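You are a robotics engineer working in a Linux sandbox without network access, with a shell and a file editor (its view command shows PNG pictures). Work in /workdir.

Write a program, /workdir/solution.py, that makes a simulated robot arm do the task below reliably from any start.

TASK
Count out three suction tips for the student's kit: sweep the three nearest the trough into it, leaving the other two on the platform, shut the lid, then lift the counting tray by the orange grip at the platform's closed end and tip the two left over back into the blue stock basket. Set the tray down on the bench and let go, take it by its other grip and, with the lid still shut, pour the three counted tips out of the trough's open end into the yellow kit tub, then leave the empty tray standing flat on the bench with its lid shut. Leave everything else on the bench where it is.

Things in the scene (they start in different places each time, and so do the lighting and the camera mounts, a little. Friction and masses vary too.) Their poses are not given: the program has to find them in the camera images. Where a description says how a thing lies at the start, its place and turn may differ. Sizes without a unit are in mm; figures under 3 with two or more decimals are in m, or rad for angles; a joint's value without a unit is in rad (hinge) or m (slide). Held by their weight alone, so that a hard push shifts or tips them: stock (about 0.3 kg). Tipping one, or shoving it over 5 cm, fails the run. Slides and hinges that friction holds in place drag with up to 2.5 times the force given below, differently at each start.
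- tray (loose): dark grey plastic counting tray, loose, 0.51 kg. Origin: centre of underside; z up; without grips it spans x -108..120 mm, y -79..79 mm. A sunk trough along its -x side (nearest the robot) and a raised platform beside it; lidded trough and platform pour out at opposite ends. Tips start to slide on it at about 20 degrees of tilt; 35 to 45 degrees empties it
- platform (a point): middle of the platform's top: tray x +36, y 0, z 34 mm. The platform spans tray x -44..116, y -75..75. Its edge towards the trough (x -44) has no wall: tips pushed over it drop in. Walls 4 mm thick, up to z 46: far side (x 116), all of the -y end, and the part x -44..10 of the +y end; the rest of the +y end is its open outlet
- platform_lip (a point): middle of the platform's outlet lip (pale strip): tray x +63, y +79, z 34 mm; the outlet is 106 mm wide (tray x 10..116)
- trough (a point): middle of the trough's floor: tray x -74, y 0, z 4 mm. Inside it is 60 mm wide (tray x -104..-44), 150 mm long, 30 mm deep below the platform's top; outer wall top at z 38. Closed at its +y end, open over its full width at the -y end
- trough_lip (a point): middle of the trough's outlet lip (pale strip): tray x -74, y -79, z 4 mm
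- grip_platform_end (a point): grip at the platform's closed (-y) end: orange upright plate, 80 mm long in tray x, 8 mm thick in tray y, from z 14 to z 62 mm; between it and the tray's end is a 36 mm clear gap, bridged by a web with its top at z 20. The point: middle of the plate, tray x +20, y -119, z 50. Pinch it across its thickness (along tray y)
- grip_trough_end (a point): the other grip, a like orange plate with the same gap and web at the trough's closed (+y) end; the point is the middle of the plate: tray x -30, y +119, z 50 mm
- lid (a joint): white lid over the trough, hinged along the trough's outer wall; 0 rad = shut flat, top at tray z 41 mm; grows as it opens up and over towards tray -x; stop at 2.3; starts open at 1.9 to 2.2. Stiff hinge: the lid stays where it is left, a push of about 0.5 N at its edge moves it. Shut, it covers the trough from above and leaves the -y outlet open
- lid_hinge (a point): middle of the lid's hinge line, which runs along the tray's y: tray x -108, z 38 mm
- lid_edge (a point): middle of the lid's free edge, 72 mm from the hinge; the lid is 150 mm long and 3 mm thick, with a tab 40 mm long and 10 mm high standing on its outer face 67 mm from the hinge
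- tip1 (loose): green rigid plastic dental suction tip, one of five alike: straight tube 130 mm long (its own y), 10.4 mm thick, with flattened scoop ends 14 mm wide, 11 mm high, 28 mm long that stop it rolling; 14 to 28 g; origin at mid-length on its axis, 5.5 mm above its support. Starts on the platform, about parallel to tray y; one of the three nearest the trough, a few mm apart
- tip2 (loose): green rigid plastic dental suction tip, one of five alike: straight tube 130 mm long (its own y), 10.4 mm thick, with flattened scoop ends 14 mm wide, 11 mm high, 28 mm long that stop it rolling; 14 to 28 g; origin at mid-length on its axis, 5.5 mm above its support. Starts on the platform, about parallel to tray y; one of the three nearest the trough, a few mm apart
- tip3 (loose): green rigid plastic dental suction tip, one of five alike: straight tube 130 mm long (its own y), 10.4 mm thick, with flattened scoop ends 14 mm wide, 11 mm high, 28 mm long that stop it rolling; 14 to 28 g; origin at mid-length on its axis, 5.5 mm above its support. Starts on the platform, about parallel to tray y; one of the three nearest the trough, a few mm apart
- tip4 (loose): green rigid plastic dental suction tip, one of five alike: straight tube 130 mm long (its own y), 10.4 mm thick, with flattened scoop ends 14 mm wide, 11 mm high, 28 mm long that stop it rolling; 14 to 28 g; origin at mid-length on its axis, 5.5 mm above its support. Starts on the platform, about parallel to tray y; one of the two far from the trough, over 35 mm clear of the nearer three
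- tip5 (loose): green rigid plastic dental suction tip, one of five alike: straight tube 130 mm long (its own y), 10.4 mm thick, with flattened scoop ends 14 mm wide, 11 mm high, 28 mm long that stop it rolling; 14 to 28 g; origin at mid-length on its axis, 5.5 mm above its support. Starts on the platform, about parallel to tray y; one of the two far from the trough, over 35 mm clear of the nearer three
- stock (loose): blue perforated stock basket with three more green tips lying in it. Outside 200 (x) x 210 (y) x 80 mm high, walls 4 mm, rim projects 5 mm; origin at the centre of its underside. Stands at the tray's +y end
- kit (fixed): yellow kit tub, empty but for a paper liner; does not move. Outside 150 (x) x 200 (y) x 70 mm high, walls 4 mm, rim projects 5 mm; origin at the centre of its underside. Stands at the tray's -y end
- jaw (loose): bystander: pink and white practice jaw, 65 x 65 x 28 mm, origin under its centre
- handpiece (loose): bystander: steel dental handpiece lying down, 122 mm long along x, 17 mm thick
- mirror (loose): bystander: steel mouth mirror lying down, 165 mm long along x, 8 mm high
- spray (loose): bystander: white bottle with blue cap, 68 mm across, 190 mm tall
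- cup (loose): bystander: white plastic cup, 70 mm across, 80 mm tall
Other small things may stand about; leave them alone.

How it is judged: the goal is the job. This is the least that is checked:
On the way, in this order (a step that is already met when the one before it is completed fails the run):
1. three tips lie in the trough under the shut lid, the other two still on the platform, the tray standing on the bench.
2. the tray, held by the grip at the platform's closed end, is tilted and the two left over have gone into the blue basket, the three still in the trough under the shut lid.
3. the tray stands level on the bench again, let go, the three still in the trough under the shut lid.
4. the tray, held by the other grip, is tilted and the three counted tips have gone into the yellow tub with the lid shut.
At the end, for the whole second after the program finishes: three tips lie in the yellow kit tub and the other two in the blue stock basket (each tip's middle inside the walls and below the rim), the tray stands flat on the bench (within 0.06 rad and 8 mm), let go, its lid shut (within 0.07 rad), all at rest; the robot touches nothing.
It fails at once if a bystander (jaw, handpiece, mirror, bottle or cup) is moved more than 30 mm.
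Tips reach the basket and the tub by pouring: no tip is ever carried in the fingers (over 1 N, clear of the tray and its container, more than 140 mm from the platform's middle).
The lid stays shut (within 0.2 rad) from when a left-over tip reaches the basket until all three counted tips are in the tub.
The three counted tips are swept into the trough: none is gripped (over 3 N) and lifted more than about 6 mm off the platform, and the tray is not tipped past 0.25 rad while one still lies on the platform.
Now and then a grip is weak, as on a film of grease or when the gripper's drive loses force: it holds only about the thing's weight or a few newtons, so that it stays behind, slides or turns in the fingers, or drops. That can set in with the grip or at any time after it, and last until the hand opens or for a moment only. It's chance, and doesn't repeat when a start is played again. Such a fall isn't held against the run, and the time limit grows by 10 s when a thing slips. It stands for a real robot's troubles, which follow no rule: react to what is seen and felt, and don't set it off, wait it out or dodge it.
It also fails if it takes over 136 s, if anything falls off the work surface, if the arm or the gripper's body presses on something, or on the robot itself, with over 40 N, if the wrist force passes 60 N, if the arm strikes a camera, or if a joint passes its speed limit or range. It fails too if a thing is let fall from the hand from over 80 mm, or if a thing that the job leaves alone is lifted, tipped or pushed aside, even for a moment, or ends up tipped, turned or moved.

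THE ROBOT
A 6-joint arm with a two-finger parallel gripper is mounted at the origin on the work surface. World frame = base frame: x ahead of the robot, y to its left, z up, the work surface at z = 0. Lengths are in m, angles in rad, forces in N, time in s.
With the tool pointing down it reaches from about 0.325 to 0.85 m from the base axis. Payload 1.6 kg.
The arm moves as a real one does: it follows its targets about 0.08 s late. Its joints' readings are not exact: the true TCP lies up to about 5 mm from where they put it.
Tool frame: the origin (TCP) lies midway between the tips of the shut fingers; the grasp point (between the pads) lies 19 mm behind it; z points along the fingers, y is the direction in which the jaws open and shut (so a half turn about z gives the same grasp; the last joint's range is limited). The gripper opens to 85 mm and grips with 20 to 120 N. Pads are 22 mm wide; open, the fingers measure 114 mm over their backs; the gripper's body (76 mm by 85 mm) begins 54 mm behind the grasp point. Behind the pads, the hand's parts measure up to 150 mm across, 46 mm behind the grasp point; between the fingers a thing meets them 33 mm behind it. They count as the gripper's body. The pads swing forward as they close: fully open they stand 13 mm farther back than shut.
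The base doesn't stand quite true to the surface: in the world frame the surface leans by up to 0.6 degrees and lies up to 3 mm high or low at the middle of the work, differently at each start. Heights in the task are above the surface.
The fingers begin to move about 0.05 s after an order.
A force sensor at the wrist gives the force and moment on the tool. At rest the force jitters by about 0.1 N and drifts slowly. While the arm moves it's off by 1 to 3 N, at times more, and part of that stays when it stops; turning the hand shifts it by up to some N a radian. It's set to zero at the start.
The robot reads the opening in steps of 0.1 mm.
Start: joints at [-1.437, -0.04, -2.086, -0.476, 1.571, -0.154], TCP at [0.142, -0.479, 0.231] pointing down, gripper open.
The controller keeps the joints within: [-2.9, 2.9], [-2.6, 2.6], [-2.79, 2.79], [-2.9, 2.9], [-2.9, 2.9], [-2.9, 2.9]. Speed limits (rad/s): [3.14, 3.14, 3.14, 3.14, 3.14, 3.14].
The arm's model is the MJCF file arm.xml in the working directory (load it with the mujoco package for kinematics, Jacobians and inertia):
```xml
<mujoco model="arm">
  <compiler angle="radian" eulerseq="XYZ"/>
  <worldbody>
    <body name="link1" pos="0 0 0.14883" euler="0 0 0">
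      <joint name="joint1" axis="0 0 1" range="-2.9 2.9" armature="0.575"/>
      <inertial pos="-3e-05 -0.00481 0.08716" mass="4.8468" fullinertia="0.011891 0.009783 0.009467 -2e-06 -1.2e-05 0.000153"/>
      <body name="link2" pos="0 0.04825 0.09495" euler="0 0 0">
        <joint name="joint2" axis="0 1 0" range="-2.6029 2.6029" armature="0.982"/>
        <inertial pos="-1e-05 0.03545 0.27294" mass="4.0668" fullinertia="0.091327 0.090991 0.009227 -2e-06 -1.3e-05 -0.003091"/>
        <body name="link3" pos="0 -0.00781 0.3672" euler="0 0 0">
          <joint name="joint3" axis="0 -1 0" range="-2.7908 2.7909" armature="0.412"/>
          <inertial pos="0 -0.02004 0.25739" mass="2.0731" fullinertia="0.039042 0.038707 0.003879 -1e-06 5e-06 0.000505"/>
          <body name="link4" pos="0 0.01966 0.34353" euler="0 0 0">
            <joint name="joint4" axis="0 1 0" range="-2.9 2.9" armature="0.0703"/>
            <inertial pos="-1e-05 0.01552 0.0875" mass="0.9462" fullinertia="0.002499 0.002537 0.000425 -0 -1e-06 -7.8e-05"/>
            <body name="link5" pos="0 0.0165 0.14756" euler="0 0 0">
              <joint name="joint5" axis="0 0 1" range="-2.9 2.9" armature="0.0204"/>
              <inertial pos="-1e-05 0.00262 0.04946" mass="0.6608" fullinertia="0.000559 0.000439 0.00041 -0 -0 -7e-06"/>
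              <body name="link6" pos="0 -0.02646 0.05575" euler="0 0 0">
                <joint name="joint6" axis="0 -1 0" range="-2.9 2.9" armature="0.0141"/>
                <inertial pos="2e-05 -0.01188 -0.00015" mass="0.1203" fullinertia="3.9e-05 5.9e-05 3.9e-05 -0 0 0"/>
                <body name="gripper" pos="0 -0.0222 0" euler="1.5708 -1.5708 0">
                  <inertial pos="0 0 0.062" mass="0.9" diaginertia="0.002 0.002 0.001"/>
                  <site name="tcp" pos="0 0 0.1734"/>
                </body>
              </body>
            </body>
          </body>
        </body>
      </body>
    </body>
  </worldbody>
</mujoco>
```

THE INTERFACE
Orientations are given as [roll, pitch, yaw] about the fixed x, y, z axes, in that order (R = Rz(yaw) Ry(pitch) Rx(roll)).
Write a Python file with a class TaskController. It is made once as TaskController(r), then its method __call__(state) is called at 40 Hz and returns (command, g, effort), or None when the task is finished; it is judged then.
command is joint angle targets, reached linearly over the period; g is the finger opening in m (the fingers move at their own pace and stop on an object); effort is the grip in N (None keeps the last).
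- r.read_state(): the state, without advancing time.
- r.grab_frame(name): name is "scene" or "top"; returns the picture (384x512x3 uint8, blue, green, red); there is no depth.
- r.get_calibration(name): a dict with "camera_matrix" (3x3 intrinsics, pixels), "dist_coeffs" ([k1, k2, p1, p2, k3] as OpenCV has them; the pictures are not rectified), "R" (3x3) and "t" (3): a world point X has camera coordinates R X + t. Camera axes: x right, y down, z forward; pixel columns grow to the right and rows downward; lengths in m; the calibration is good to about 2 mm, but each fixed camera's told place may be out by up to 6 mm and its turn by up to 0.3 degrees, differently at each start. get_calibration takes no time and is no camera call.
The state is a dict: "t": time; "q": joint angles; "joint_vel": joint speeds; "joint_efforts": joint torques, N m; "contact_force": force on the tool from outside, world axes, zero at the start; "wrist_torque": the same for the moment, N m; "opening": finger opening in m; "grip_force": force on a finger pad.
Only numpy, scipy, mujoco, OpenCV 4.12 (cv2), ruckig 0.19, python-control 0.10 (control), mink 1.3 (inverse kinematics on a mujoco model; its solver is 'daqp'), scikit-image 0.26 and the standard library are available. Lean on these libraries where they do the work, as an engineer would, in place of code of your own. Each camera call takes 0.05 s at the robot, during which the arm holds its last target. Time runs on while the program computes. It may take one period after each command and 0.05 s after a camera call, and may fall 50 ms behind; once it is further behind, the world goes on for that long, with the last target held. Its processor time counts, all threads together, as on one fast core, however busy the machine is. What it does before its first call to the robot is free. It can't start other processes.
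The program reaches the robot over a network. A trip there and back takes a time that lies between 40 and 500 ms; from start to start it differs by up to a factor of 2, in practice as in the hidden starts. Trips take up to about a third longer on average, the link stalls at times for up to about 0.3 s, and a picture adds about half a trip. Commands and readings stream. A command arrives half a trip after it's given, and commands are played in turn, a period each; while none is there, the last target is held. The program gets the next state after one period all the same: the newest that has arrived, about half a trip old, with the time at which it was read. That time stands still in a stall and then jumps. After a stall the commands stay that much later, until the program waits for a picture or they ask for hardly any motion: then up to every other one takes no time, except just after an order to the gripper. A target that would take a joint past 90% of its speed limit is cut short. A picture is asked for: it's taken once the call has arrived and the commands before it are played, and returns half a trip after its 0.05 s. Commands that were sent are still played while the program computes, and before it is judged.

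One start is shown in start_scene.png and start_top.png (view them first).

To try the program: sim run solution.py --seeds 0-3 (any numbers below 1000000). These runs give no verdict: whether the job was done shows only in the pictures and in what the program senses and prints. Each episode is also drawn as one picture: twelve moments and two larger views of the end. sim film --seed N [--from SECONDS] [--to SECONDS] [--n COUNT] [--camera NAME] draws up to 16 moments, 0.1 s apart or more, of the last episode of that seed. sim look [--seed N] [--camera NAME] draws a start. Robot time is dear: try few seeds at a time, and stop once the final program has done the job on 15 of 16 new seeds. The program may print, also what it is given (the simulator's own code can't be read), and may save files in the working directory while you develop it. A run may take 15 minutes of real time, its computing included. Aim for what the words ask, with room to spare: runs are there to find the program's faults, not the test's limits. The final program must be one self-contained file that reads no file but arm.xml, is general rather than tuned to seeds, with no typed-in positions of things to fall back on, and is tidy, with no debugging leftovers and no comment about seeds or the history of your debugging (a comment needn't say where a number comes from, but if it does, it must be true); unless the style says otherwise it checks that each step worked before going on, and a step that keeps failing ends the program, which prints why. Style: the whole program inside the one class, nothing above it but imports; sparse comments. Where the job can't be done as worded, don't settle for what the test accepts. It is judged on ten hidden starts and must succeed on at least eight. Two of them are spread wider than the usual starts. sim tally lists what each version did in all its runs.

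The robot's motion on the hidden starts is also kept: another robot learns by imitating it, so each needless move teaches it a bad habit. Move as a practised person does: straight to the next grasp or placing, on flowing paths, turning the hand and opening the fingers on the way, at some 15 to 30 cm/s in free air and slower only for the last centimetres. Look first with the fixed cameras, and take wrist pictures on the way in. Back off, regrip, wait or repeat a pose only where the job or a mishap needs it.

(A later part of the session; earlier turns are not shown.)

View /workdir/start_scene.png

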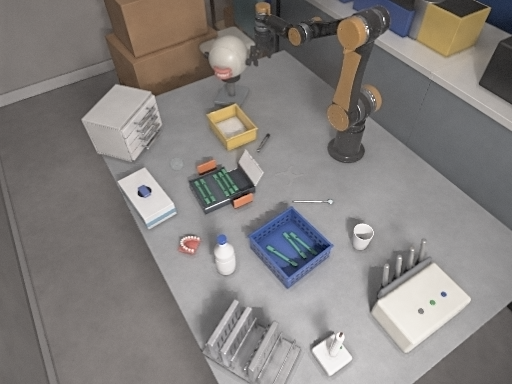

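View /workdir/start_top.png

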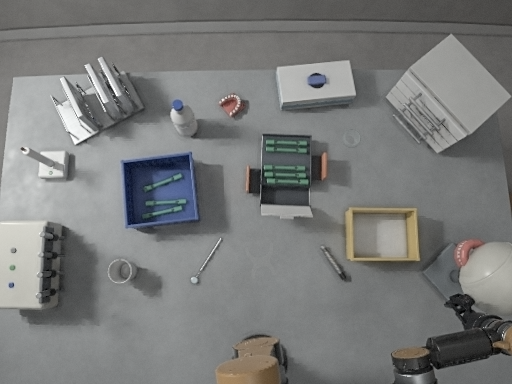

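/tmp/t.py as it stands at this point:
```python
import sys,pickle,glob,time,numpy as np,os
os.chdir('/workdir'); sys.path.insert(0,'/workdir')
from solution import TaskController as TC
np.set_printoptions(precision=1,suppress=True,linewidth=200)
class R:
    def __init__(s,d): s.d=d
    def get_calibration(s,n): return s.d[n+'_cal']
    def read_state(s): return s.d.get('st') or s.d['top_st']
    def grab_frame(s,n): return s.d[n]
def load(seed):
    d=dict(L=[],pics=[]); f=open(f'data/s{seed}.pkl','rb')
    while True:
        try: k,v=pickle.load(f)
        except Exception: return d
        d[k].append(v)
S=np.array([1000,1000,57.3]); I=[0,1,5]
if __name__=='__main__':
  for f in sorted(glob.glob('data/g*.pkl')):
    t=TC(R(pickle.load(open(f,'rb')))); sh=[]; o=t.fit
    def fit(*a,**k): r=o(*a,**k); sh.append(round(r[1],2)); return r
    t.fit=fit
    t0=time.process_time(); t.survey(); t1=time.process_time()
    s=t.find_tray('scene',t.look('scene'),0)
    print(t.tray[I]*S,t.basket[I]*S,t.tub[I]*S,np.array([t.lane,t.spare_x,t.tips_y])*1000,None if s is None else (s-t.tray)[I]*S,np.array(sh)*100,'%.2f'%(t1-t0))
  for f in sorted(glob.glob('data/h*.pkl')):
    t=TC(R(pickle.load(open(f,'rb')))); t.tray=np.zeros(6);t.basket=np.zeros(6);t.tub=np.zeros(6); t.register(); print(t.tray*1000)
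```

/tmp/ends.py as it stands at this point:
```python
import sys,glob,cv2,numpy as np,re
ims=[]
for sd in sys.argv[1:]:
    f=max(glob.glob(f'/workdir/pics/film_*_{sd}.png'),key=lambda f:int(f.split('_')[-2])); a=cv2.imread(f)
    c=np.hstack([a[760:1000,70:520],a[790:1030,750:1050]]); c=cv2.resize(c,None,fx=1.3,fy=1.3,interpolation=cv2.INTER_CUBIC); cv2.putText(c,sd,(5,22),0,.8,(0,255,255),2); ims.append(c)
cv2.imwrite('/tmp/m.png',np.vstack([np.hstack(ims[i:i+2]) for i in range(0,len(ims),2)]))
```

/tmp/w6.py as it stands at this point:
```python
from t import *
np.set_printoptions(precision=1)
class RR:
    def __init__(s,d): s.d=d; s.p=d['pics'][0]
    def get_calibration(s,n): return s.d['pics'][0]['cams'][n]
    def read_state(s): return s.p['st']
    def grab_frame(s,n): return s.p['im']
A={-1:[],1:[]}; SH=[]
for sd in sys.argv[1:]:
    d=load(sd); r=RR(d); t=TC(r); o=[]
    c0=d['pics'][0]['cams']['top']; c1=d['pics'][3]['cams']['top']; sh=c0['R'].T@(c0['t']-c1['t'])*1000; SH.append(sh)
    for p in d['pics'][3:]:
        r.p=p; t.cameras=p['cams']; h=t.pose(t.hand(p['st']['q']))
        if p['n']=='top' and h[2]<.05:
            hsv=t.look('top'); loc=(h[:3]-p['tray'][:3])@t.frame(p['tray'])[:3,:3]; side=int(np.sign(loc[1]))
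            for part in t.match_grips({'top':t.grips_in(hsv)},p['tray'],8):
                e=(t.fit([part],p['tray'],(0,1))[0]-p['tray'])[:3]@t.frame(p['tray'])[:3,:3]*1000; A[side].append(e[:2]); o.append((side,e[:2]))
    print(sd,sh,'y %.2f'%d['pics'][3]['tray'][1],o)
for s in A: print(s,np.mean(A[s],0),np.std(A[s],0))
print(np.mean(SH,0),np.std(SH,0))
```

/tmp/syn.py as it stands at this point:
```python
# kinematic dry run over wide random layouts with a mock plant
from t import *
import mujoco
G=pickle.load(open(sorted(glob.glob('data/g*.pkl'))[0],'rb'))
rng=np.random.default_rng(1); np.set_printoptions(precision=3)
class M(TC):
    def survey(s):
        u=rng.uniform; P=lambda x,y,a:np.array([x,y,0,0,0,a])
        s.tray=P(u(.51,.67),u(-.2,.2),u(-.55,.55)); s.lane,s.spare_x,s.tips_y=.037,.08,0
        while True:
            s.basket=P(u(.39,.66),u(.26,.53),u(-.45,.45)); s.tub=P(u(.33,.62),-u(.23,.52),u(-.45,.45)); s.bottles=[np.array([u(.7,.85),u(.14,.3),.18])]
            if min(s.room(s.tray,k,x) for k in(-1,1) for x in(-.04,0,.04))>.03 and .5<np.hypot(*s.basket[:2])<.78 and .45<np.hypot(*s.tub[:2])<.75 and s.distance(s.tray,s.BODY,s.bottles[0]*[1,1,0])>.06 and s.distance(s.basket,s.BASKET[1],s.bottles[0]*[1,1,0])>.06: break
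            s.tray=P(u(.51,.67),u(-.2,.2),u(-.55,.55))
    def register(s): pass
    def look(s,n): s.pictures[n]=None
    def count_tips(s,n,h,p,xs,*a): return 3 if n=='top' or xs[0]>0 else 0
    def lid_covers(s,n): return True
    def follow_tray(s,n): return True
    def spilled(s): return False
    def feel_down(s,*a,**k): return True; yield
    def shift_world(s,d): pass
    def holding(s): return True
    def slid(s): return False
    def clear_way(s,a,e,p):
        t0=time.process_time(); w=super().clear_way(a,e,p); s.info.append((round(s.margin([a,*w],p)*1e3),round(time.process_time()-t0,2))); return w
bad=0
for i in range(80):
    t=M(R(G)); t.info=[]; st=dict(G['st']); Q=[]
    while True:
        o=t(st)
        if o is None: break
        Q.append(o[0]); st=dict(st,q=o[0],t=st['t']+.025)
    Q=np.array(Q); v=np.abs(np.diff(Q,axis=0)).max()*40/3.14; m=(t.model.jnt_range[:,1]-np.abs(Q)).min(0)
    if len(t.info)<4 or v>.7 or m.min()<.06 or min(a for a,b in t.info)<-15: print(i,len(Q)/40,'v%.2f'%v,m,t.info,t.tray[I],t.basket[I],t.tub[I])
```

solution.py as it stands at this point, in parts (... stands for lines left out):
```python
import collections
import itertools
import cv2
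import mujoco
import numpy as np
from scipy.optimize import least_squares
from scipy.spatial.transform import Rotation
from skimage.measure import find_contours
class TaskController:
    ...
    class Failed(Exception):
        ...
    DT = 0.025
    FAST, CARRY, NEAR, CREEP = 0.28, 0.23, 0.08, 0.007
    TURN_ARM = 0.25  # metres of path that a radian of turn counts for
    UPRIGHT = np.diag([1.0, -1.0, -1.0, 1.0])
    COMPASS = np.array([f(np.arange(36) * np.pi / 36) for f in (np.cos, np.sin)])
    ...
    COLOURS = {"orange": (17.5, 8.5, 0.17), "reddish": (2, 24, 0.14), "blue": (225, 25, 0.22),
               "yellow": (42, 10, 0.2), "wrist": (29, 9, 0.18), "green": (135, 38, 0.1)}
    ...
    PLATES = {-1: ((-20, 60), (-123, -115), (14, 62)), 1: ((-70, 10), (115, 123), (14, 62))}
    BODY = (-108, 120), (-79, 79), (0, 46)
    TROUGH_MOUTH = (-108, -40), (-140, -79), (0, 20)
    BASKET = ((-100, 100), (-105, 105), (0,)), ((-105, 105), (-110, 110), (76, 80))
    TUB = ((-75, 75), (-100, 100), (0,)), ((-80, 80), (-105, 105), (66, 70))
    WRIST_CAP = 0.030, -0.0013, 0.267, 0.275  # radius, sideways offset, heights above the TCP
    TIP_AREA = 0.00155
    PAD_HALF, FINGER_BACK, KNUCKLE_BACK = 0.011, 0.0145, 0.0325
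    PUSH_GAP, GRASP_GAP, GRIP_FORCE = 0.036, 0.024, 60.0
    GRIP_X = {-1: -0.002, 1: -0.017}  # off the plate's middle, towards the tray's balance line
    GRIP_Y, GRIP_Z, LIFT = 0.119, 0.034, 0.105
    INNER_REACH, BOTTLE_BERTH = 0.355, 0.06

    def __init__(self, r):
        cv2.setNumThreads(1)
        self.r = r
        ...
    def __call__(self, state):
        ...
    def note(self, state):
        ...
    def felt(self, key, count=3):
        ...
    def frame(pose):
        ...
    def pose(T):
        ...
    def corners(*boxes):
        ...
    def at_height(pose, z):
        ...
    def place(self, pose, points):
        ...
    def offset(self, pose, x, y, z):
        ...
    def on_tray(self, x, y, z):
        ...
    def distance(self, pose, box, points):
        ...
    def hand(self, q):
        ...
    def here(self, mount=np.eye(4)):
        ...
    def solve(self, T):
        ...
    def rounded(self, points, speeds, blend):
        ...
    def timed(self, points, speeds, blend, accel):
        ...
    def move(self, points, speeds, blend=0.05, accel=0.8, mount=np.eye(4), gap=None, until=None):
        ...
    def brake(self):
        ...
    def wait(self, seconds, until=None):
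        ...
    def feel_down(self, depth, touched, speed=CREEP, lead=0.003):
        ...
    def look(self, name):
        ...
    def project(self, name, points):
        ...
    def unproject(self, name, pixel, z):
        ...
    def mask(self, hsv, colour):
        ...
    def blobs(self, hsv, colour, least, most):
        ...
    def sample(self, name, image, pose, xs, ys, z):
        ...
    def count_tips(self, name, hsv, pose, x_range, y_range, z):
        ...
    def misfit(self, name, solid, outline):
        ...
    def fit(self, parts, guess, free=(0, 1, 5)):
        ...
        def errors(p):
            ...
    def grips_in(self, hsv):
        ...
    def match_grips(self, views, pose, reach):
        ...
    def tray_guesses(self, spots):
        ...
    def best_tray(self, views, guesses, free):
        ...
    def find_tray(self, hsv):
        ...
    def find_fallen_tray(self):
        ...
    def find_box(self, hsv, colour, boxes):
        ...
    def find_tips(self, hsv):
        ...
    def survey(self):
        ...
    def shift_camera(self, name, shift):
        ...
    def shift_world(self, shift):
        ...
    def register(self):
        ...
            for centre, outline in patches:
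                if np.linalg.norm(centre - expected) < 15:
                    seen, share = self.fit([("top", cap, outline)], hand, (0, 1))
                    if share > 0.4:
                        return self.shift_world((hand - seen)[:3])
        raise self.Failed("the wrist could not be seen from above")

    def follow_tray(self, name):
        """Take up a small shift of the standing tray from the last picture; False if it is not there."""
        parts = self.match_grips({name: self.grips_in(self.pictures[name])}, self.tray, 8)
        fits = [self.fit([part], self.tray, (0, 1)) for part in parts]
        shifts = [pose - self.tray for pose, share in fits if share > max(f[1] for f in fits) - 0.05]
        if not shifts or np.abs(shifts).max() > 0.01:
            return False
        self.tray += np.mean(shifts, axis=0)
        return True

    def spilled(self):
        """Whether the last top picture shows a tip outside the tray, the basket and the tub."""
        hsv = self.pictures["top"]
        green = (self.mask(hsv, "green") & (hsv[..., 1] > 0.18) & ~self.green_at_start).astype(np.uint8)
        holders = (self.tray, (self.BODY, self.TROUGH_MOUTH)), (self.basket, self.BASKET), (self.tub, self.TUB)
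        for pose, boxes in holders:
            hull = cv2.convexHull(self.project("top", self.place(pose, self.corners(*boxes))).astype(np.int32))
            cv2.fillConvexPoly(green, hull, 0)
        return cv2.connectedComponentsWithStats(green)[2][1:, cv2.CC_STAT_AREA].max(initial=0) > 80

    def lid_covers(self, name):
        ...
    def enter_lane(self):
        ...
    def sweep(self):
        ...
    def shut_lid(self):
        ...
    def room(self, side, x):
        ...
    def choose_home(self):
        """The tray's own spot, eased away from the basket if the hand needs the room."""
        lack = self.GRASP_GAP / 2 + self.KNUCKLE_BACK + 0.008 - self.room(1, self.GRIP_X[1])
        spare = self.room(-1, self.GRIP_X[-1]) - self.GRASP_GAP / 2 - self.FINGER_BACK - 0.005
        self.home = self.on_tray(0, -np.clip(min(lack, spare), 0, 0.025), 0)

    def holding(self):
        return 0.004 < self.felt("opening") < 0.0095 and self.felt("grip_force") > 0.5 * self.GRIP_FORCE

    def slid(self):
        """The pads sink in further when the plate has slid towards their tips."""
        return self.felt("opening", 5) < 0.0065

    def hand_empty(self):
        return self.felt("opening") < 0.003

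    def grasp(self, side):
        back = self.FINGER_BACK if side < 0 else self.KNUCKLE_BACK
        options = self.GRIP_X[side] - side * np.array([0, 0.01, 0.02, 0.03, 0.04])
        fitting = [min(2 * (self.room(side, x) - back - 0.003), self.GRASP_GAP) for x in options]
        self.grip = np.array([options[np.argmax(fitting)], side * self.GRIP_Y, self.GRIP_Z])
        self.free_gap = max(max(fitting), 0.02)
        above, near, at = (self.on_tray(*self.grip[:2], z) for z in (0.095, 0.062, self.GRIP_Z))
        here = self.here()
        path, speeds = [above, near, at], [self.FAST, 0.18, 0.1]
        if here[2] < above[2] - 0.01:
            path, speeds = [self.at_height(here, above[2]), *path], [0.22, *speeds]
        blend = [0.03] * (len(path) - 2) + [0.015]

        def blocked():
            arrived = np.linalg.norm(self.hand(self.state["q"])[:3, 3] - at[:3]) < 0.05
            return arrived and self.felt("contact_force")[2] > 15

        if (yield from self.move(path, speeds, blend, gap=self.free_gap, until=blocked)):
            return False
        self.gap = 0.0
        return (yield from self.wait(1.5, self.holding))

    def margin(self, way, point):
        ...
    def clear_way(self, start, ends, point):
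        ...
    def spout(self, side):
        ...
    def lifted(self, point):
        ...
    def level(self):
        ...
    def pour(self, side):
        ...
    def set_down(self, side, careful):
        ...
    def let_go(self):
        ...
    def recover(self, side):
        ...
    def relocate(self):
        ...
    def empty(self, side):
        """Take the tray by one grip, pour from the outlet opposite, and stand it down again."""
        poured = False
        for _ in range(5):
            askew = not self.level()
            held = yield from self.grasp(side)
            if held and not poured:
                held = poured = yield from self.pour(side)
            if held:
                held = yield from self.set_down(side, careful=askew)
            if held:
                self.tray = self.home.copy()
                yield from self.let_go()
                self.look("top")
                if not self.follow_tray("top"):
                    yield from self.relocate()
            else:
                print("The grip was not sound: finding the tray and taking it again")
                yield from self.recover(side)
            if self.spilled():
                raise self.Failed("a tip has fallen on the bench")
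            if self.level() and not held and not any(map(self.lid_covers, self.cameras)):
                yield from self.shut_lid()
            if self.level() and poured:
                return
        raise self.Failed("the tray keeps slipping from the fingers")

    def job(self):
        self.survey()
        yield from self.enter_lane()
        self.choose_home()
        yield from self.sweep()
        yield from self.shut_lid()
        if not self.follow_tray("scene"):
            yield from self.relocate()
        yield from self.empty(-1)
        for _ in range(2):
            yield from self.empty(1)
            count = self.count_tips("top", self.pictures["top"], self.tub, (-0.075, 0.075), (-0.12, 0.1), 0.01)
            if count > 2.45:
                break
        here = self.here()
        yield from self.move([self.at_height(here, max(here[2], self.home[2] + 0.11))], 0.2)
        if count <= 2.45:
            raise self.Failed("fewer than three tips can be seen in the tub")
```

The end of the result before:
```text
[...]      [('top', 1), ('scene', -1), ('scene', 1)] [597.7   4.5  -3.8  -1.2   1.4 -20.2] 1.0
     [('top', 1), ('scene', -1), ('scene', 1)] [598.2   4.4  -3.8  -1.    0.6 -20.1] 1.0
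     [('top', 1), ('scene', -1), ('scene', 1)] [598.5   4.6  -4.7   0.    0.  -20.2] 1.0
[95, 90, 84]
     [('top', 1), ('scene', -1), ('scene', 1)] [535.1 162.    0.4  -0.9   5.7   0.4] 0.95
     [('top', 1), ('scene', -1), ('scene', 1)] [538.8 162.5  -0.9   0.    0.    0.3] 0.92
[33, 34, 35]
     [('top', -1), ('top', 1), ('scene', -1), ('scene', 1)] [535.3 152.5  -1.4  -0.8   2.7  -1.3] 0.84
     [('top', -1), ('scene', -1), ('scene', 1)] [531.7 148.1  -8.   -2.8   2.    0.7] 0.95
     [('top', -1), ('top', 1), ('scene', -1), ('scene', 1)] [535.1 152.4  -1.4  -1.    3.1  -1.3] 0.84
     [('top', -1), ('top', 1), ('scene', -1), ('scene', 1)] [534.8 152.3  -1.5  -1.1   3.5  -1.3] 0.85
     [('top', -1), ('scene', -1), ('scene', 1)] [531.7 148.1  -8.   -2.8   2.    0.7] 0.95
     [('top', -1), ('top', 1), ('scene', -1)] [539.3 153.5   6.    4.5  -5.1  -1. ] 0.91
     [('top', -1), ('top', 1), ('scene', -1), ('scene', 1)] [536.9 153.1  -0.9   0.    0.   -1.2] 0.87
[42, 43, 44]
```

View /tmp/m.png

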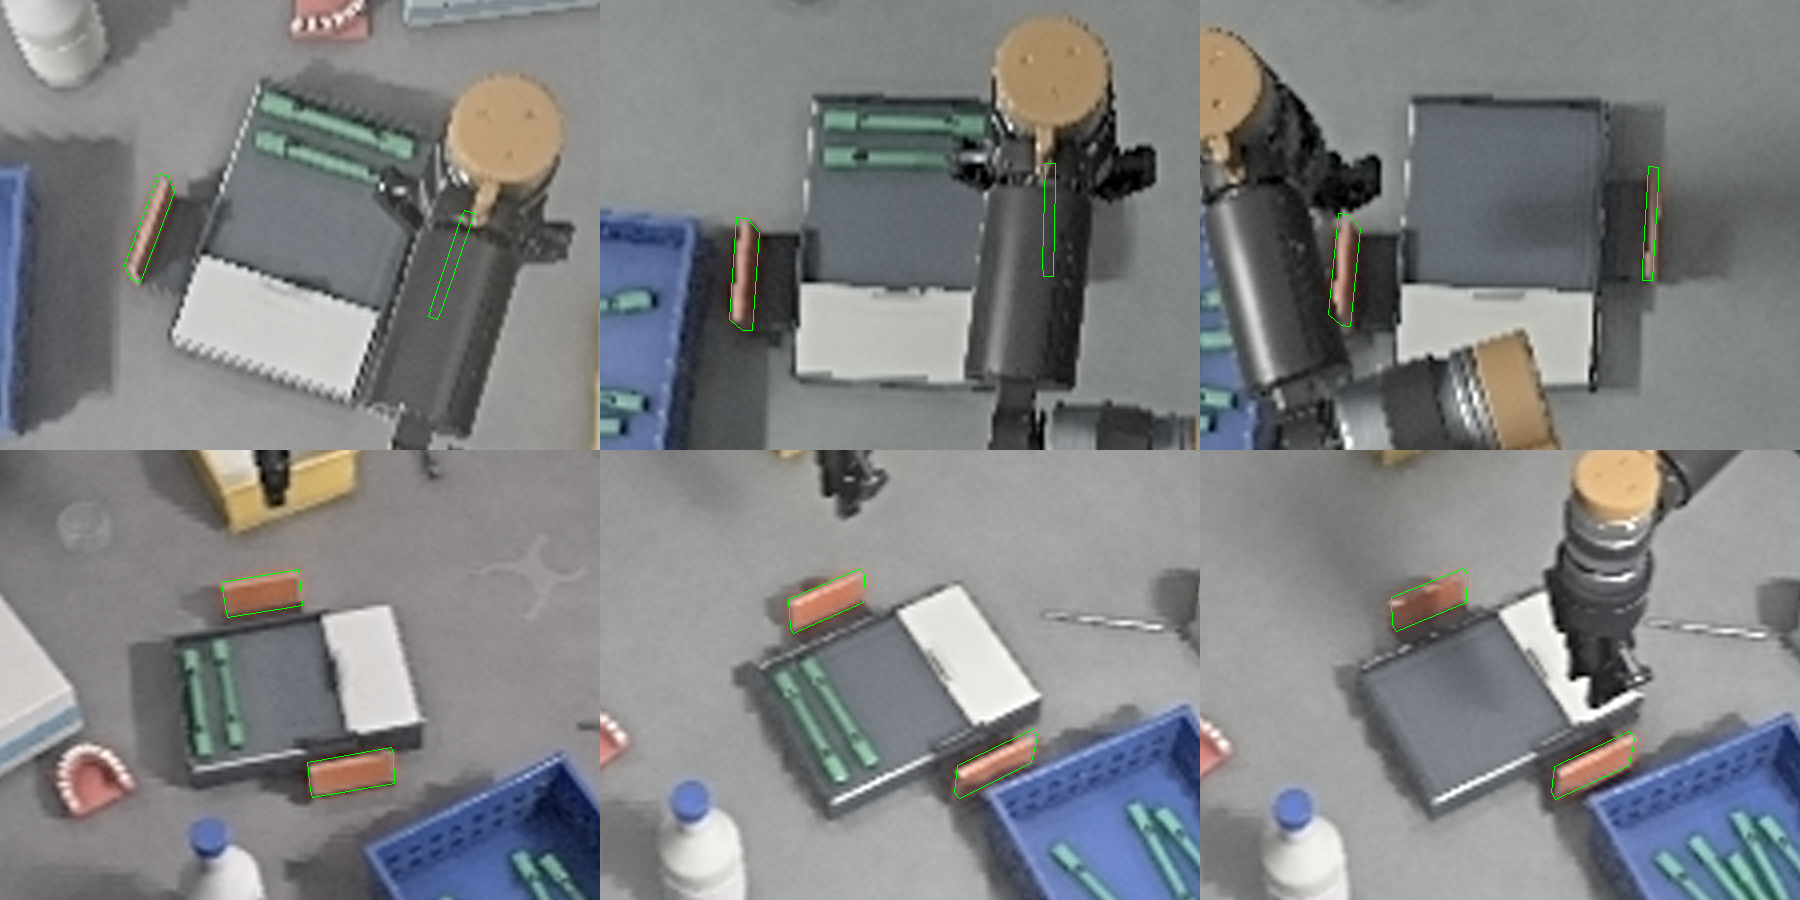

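```bash
cd /workdir; cat >> /tmp/w6.py <<'E'
E
python /tmp/w6.py 14 16 $(seq 100 107) 2 3 4 5 6 7 8 9 10 11 12 13 | sed 's/array//g' | sort -t y -k2 -g
```

```text
-1 [1.1 0.8] [1.6 2.5]
1 [0.3 0.5] [1.8 1.9]
[ 0.7  0.4 -3.6] [3.9 4.2 1.5]
9 [-5.6 -1.9 -4.4] y -0.13 [(-1, ([ 2.9, -2.9])), (1, ([ 0. , -1.5]))]
2 [-5.6  0.8 -4.9] y -0.12 [(-1, ([4.4, 1.7])), (1, ([-3.9,  1.5]))]
103 [ 2.4 -9.6 -5.4] y -0.11 [(-1, ([ 0.6, -2.5])), (1, ([-0.8, -0.2]))]
102 [-4.8 -3.4 -5.9] y -0.09 [(-1, ([-1.5,  0.1])), (1, ([ 2.3, -0.3]))]
10 [ 2.5  3.  -3.4] y -0.08 [(-1, ([1.3, 3.1])), (1, ([-2.1,  2.3]))]
11 [ 6.7  0.5 -5.3] y -0.07 [(-1, ([-0.2,  1.9])), (1, ([-0.8,  1. ]))]
106 [ 1.2  4.6 -3.3] y -0.04 [(-1, ([ 2.8, -0.3])), (1, ([-1.5,  0.1]))]
8 [ 0.1  4.4 -3.9] y -0.04 [(-1, ([ 3.4, -1.3])), (1, ([ 1.1, -1.3]))]
14 [ 2.5 -6.9 -2.7] y -0.03 [(-1, ([ 0.4, -3.4])), (1, ([ 1.3, -3.1]))]
7 [ 3.6  1.9 -2. ] y -0.03 [(-1, ([1.2, 2. ])), (1, ([-0.3,  1.4]))]
104 [ 6.5 -2.9 -4.8] y -0.02 [(-1, ([-0.8,  0.4])), (1, ([1.7, 0.3]))]
5 [ 2.6  2.  -4.8] y -0.02 [(-1, ([3.2, 2. ])), (1, ([-1.5,  2.5]))]
100 [ 1.1  6.9 -4.7] y 0.00 [(-1, ([1.1, 0.5])), (1, ([ 1.9, -1.5]))]
6 [ 2.8  1.  -2.2] y 0.02 [(-1, ([0.8, 0.4])), (1, ([ 2. , -0.9]))]
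12 [ 0.5 -0.9 -1.4] y 0.05 [(1, ([0.9, 3.6]))]
16 [ 2.7  4.7 -0.9] y 0.06 [(-1, ([0.8, 1.3])), (1, ([2.1, 0. ]))]
107 [ 1.9  5.3 -4.3] y 0.07 [(-1, ([ 2.3, -3.3])), (1, ([-0.6, -2.4]))]
3 [-1.   3.9 -4.6] y 0.07 [(-1, ([0.1, 1.6])), (1, ([ 3.6, -0.2]))]
4 [ 5.2  2.7 -0.9] y 0.08 [(-1, ([1.6, 4.5])), (1, ([0. , 3.9]))]
101 [ 1.5  0.3 -4.2] y 0.09 [(-1, ([0.6, 0.8])), (1, ([-1.1,  0.1]))]
105 [-6.9 -6.1 -0.9] y 0.16 [(-1, ([-1.4,  4.9])), (1, ([0.2, 3.3]))]
13 [-5.1 -1.7 -3.6] y 0.16 [(-1, ([-0.5,  5.5])), (1, ([3.1, 3.1]))]
```

```bash
cd /workdir; python - <<'E'
s=open('solution.py').read()
def rep(a,b,n=1):
    global s
    assert s.count(a)==n,(s.count(a),a); s=s.replace(a,b)
rep("    PUSH_GAP, GRASP_GAP, GRIP_FORCE = 0.036, 0.024, 60.0\n","    PUSH_GAP, GRASP_GAP, TIGHT_GAP = 0.036, 0.030, 0.022\n    GRIP_FORCE = 60.0\n")
rep("lack = self.GRASP_GAP / 2 + self.KNUCKLE_BACK + 0.008","lack = self.TIGHT_GAP / 2 + self.KNUCKLE_BACK + 0.009")
rep("- self.GRASP_GAP / 2 - self.FINGER_BACK - 0.005","- self.TIGHT_GAP / 2 - self.FINGER_BACK - 0.005")
rep("> 0.5 * self.GRIP_FORCE","> 0.75 * self.GRIP_FORCE")
rep('''        options = self.GRIP_X[side] - side * np.array([0, 0.01, 0.02, 0.03, 0.04])
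        fitting = [min(2 * (self.room(side, x) - back - 0.003), self.GRASP_GAP) for x in options]
        self.grip = np.array([options[np.argmax(fitting)], side * self.GRIP_Y, self.GRIP_Z])
        self.free_gap = max(max(fitting), 0.02)
''','''        aside = np.linspace(0, 0.04, 5)
        xs = self.GRIP_X[side] - side * aside
        gaps = np.array([2 * (self.room(side, x) - back - 0.003) for x in xs])
        best = np.argmax(np.minimum(gaps, self.TIGHT_GAP) - 0.2 * aside)
        self.grip = np.array([xs[best], side * self.GRIP_Y, self.GRIP_Z])
        self.free_gap = float(np.clip(gaps[best], self.TIGHT_GAP, self.GRASP_GAP))
''')
rep('''    def grasp(self, side):
''','''    def grasp(self, side):
        """Pinch a grip, further along it and with the fingers less open if a rim stands close."""
''')
rep('''    def follow_tray(self, name):
        """Take up a small shift of the standing tray from the last picture; False if it is not there."""''','''    def tray_in_place(self, name):
        """Whether the last picture shows the tray standing where it is thought to be."""''')
rep('''        shifts = [pose - self.tray for pose, share in fits if share > max(f[1] for f in fits) - 0.05]
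        if not shifts or np.abs(shifts).max() > 0.01:
            return False
        self.tray += np.mean(shifts, axis=0)
        return True
''','''        shifts = [pose - self.tray for pose, share in fits if share > max(f[1] for f in fits) - 0.05]
        return bool(shifts) and np.abs(np.mean(shifts, axis=0)).max() < tolerance
''')
rep("def tray_in_place(self, name):","def tray_in_place(self, name, tolerance):")
rep('self.follow_tray("top")','self.tray_in_place("top", 0.009)'); rep('self.follow_tray("scene")','self.tray_in_place("scene", 0.006)')
open('solution.py','w').write(s)
E
cat > /tmp/w11.py <<'E'
from t import *
exec(open('/tmp/w6.py').read().split('A={')[0].split('np.set_printoptions(precision=1)')[1])
for sd in [*range(2,18),*range(100,108)]:
    d=load(sd); r=RR(d); t=TC(r); p=d['pics'][4]; r.p=p; t.cameras=p['cams']; t.tray=p['tray']; t.look('scene')
    fits=[t.fit([q],t.tray,(0,1)) for q in t.match_grips({'scene':t.grips_in(t.pictures['scene'])},t.tray,8)]
    print(sd,t.tray_in_place('scene',.006),[((a-t.tray)[:2]*1e3,round(float(b),2)) for a,b in fits])
E
python /tmp/w11.py | sed 's/array//g'; sed -i 's/def follow_tray(s,n)/def tray_in_place(s,n,k)/' /tmp/syn.py; python /tmp/syn.py
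```

```text
2 True [(([ 2. , -0.4]), 0.94), (([-0.2, -0.5]), 1.0)]
3 True [(([7.8, 1.4]), 0.96), (([3.8, 0.2]), 0.96)]
4 True [(([ 3.1, -1.7]), 0.99), (([-0.1,  1.1]), 0.97)]
5 True [(([ 2.1, -0.1]), 1.0), (([-1.8,  0.2]), 1.0)]
6 True [(([2.8, 2.4]), 1.0), (([-1. , -0.3]), 0.97)]
7 True [(([ 3.7, -0.5]), 0.97), (([ 0., -0.]), 0.97)]
8 True [(([ 0.6, -0.3]), 0.99), (([0.5, 0.1]), 0.96)]
9 True [(([2.1, 0.9]), 0.98), (([-0.2,  0.2]), 0.96)]
10 True [(([ 6.4, -2. ]), 0.97), (([-1., -0.]), 1.0)]
11 True [(([-0.1, -1.4]), 1.0), (([0.3, 1.5]), 1.0)]
12 True [(([ 1.1, -0.7]), 0.99), (([-1.1,  0.4]), 1.0)]
13 True [(([ 0.4, -0.3]), 0.99), (([ 0.3, -0.2]), 0.98)]
14 True [(([0.4, 0.2]), 0.98), (([-0.1, -0.1]), 0.97)]
15 True [(([0.4, 1.9]), 1.0), (([-0.2, -1. ]), 1.0)]
16 True [(([0.5, 0.5]), 1.0), (([-0.2, -0.2]), 0.97)]
17 True [(([ 8.9, -0.9]), 0.95), (([ 0.9, -0.8]), 0.97)]
100 True [(([-4.6, -1.4]), 1.0), (([1.4, 0.8]), 1.0)]
101 True [(([2.6, 0.3]), 0.97), (([-0.4,  0.5]), 0.97)]
102 True [(([ 5. , -0.4]), 0.98), (([-1.2, -0.7]), 0.99)]
103 True [(([-0.3,  0.1]), 0.96), (([0.6, 0.7]), 0.96)]
104 True [(([ 5.6, -2.1]), 0.99), (([ 3.4, -0.5]), 1.0)]
105 True [(([5.3, 0.1]), 0.96), (([-2.3, -0.1]), 0.99)]
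106 True [(([ 1.6, -0.3]), 1.0), (([-1.7,  0.2]), 1.0)]
107 True [(([7.3, 1.6]), 0.88), (([-0.6, -0.7]), 0.97)]
Traceback (most recent call last):
  File "/tmp/syn.py", line 30, in <module>
    o=t(st)
  File "/workdir/solution.py", line 63, in __call__
    next(self.steps)
    ~~~~^^^^^^^^^^^^
  File "/workdir/solution.py", line 702, in job
    self.survey()
    ~~~~~~~~~~~^^
  File "/tmp/syn.py", line 12, in survey
    if min(s.room(s.tray,k,x) for k in(-1,1) for x in(-.04,0,.04))>.03 and .5<np.hypot(*s.basket[:2])<.78 and .45<np.hypot(*s.tub[:2])<.75 and s.distance(s.tray,s.BODY,s.bottles[0]*[1,1,0])>.06 and s.distance(s.basket,s.BASKET[1],s.bottles[0]*[1,1,0])>.06: break
       ~~~^^^^^^^^^^^^^^^^^^^^^^^^^^^^^^^^^^^^^^^^^^^^^^^^^^^^^^^^
  File "/tmp/syn.py", line 12, in <genexpr>
    if min(s.room(s.tray,k,x) for k in(-1,1) for x in(-.04,0,.04))>.03 and .5<np.hypot(*s.basket[:2])<.78 and .45<np.hypot(*s.tub[:2])<.75 and s.distance(s.tray,s.BODY,s.bottles[0]*[1,1,0])>.06 and s.distance(s.basket,s.BASKET[1],s.bottles[0]*[1,1,0])>.06: break
           ~~~~~~^^^^^^^^^^^^
TypeError: TaskController.room() takes 3 positional arguments but 4 were given
```

```bash
cd /workdir; python - <<'E'
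s=open('solution.py').read()
i=s.index("        fits = [self.fit([part]"); j=s.index("    def spilled")
s=s[:i]+'''        return any(np.abs(self.fit([part], self.tray, (0, 1))[0] - self.tray).max() < 0.008 for part in parts)

'''+s[j:]
s=s.replace("def tray_in_place(self, name, tolerance):","def tray_in_place(self, name):").replace('"top", 0.009)','"top")').replace('"scene", 0.006)','"scene")')
open('solution.py','w').write(s)
E
sed -i 's/def tray_in_place(s,n,k)/def tray_in_place(s,n)/; s/s.room(s.tray,k,x)/s.room(k,x)/' /tmp/syn.py; python /tmp/syn.py; grep -n "print\|#" solution.py; awk 'length>120' solution.py; time sim run solution.py --seeds 200-207 | grep -v drawn; python /tmp/ends.py $(seq 200 207)
```

View /tmp/m.png

```text
56 26.175 v0.42 [1.462 1.988 0.17  1.706 0.703 2.176] [(-23, 0.01), (-23, 0.0), (191, 0.0), (191, 0.0)] [ 0.559 -0.13  -0.036] [ 0.404  0.313 -0.391] [ 0.463 -0.503 -0.312]
24:    TURN_ARM = 0.25  # metres of path that a radian of turn counts for
27:    # hue and its half width in degrees, least saturation
30:    # boxes as (xs, ys, zs) in mm
36:    WRIST_CAP = 0.030, -0.0013, 0.267, 0.275  # radius, sideways offset, heights above the TCP
41:    GRIP_X = {-1: -0.002, 1: -0.017}  # off the plate's middle, towards the tray's balance line
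67:            print("Stopped:", reason)
79:    # Geometry
141:    # Motion
223:    # Vision
467:    # The job
508:        for pose in path:  # close to the base, leaning the hand outwards keeps the elbow in range
689:                print("The grip was not sound: finding the tray and taking it again")
seed 200: ran (38.28 s, 0.1 s of it while the program computed)
  peaks (forces smoothed over 0.04 s; joint_speed as a share of its limit): {'wrist_N': 22.07, 'joint_speed': 0.48}
seed 201: ran (41.16 s, 0.44 s of it while the program computed)
  peaks (forces smoothed over 0.04 s; joint_speed as a share of its limit): {'wrist_N': 26.72, 'joint_speed': 0.42}
  printed:
    The grip was not sound: finding the tray and taking it again
seed 202: ran (37.33 s, 0.1 s of it while the program computed)
  peaks (forces smoothed over 0.04 s; joint_speed as a share of its limit): {'wrist_N': 22.98, 'joint_speed': 0.43}
seed 203: ran (38.14 s, 0.09 s of it while the program computed)
  peaks (forces smoothed over 0.04 s; joint_speed as a share of its limit): {'wrist_N': 18.28, 'joint_speed': 0.48}
seed 204: ran (35.45 s, 0.12 s of it while the program computed)
  peaks (forces smoothed over 0.04 s; joint_speed as a share of its limit): {'wrist_N': 25.8, 'joint_speed': 0.42}
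seed 205: ran (37.85 s, 0.23 s of it while the program computed)
  peaks (forces smoothed over 0.04 s; joint_speed as a share of its limit): {'wrist_N': 22.59, 'joint_speed': 0.5}
seed 206: ran (38.32 s, 0.18 s of it while the program computed)
  peaks (forces smoothed over 0.04 s; joint_speed as a share of its limit): {'wrist_N': 23.7, 'joint_speed': 0.47}
seed 207: ran (40.79 s, 0.37 s of it while the program computed)
  peaks (forces smoothed over 0.04 s; joint_speed as a share of its limit): {'wrist_N': 20.87, 'joint_speed': 0.47}
  printed:
    The grip was not sound: finding the tray and taking it again
8 run

real	2m39.254s
user	0m0.035s
sys	0m0.009s
```

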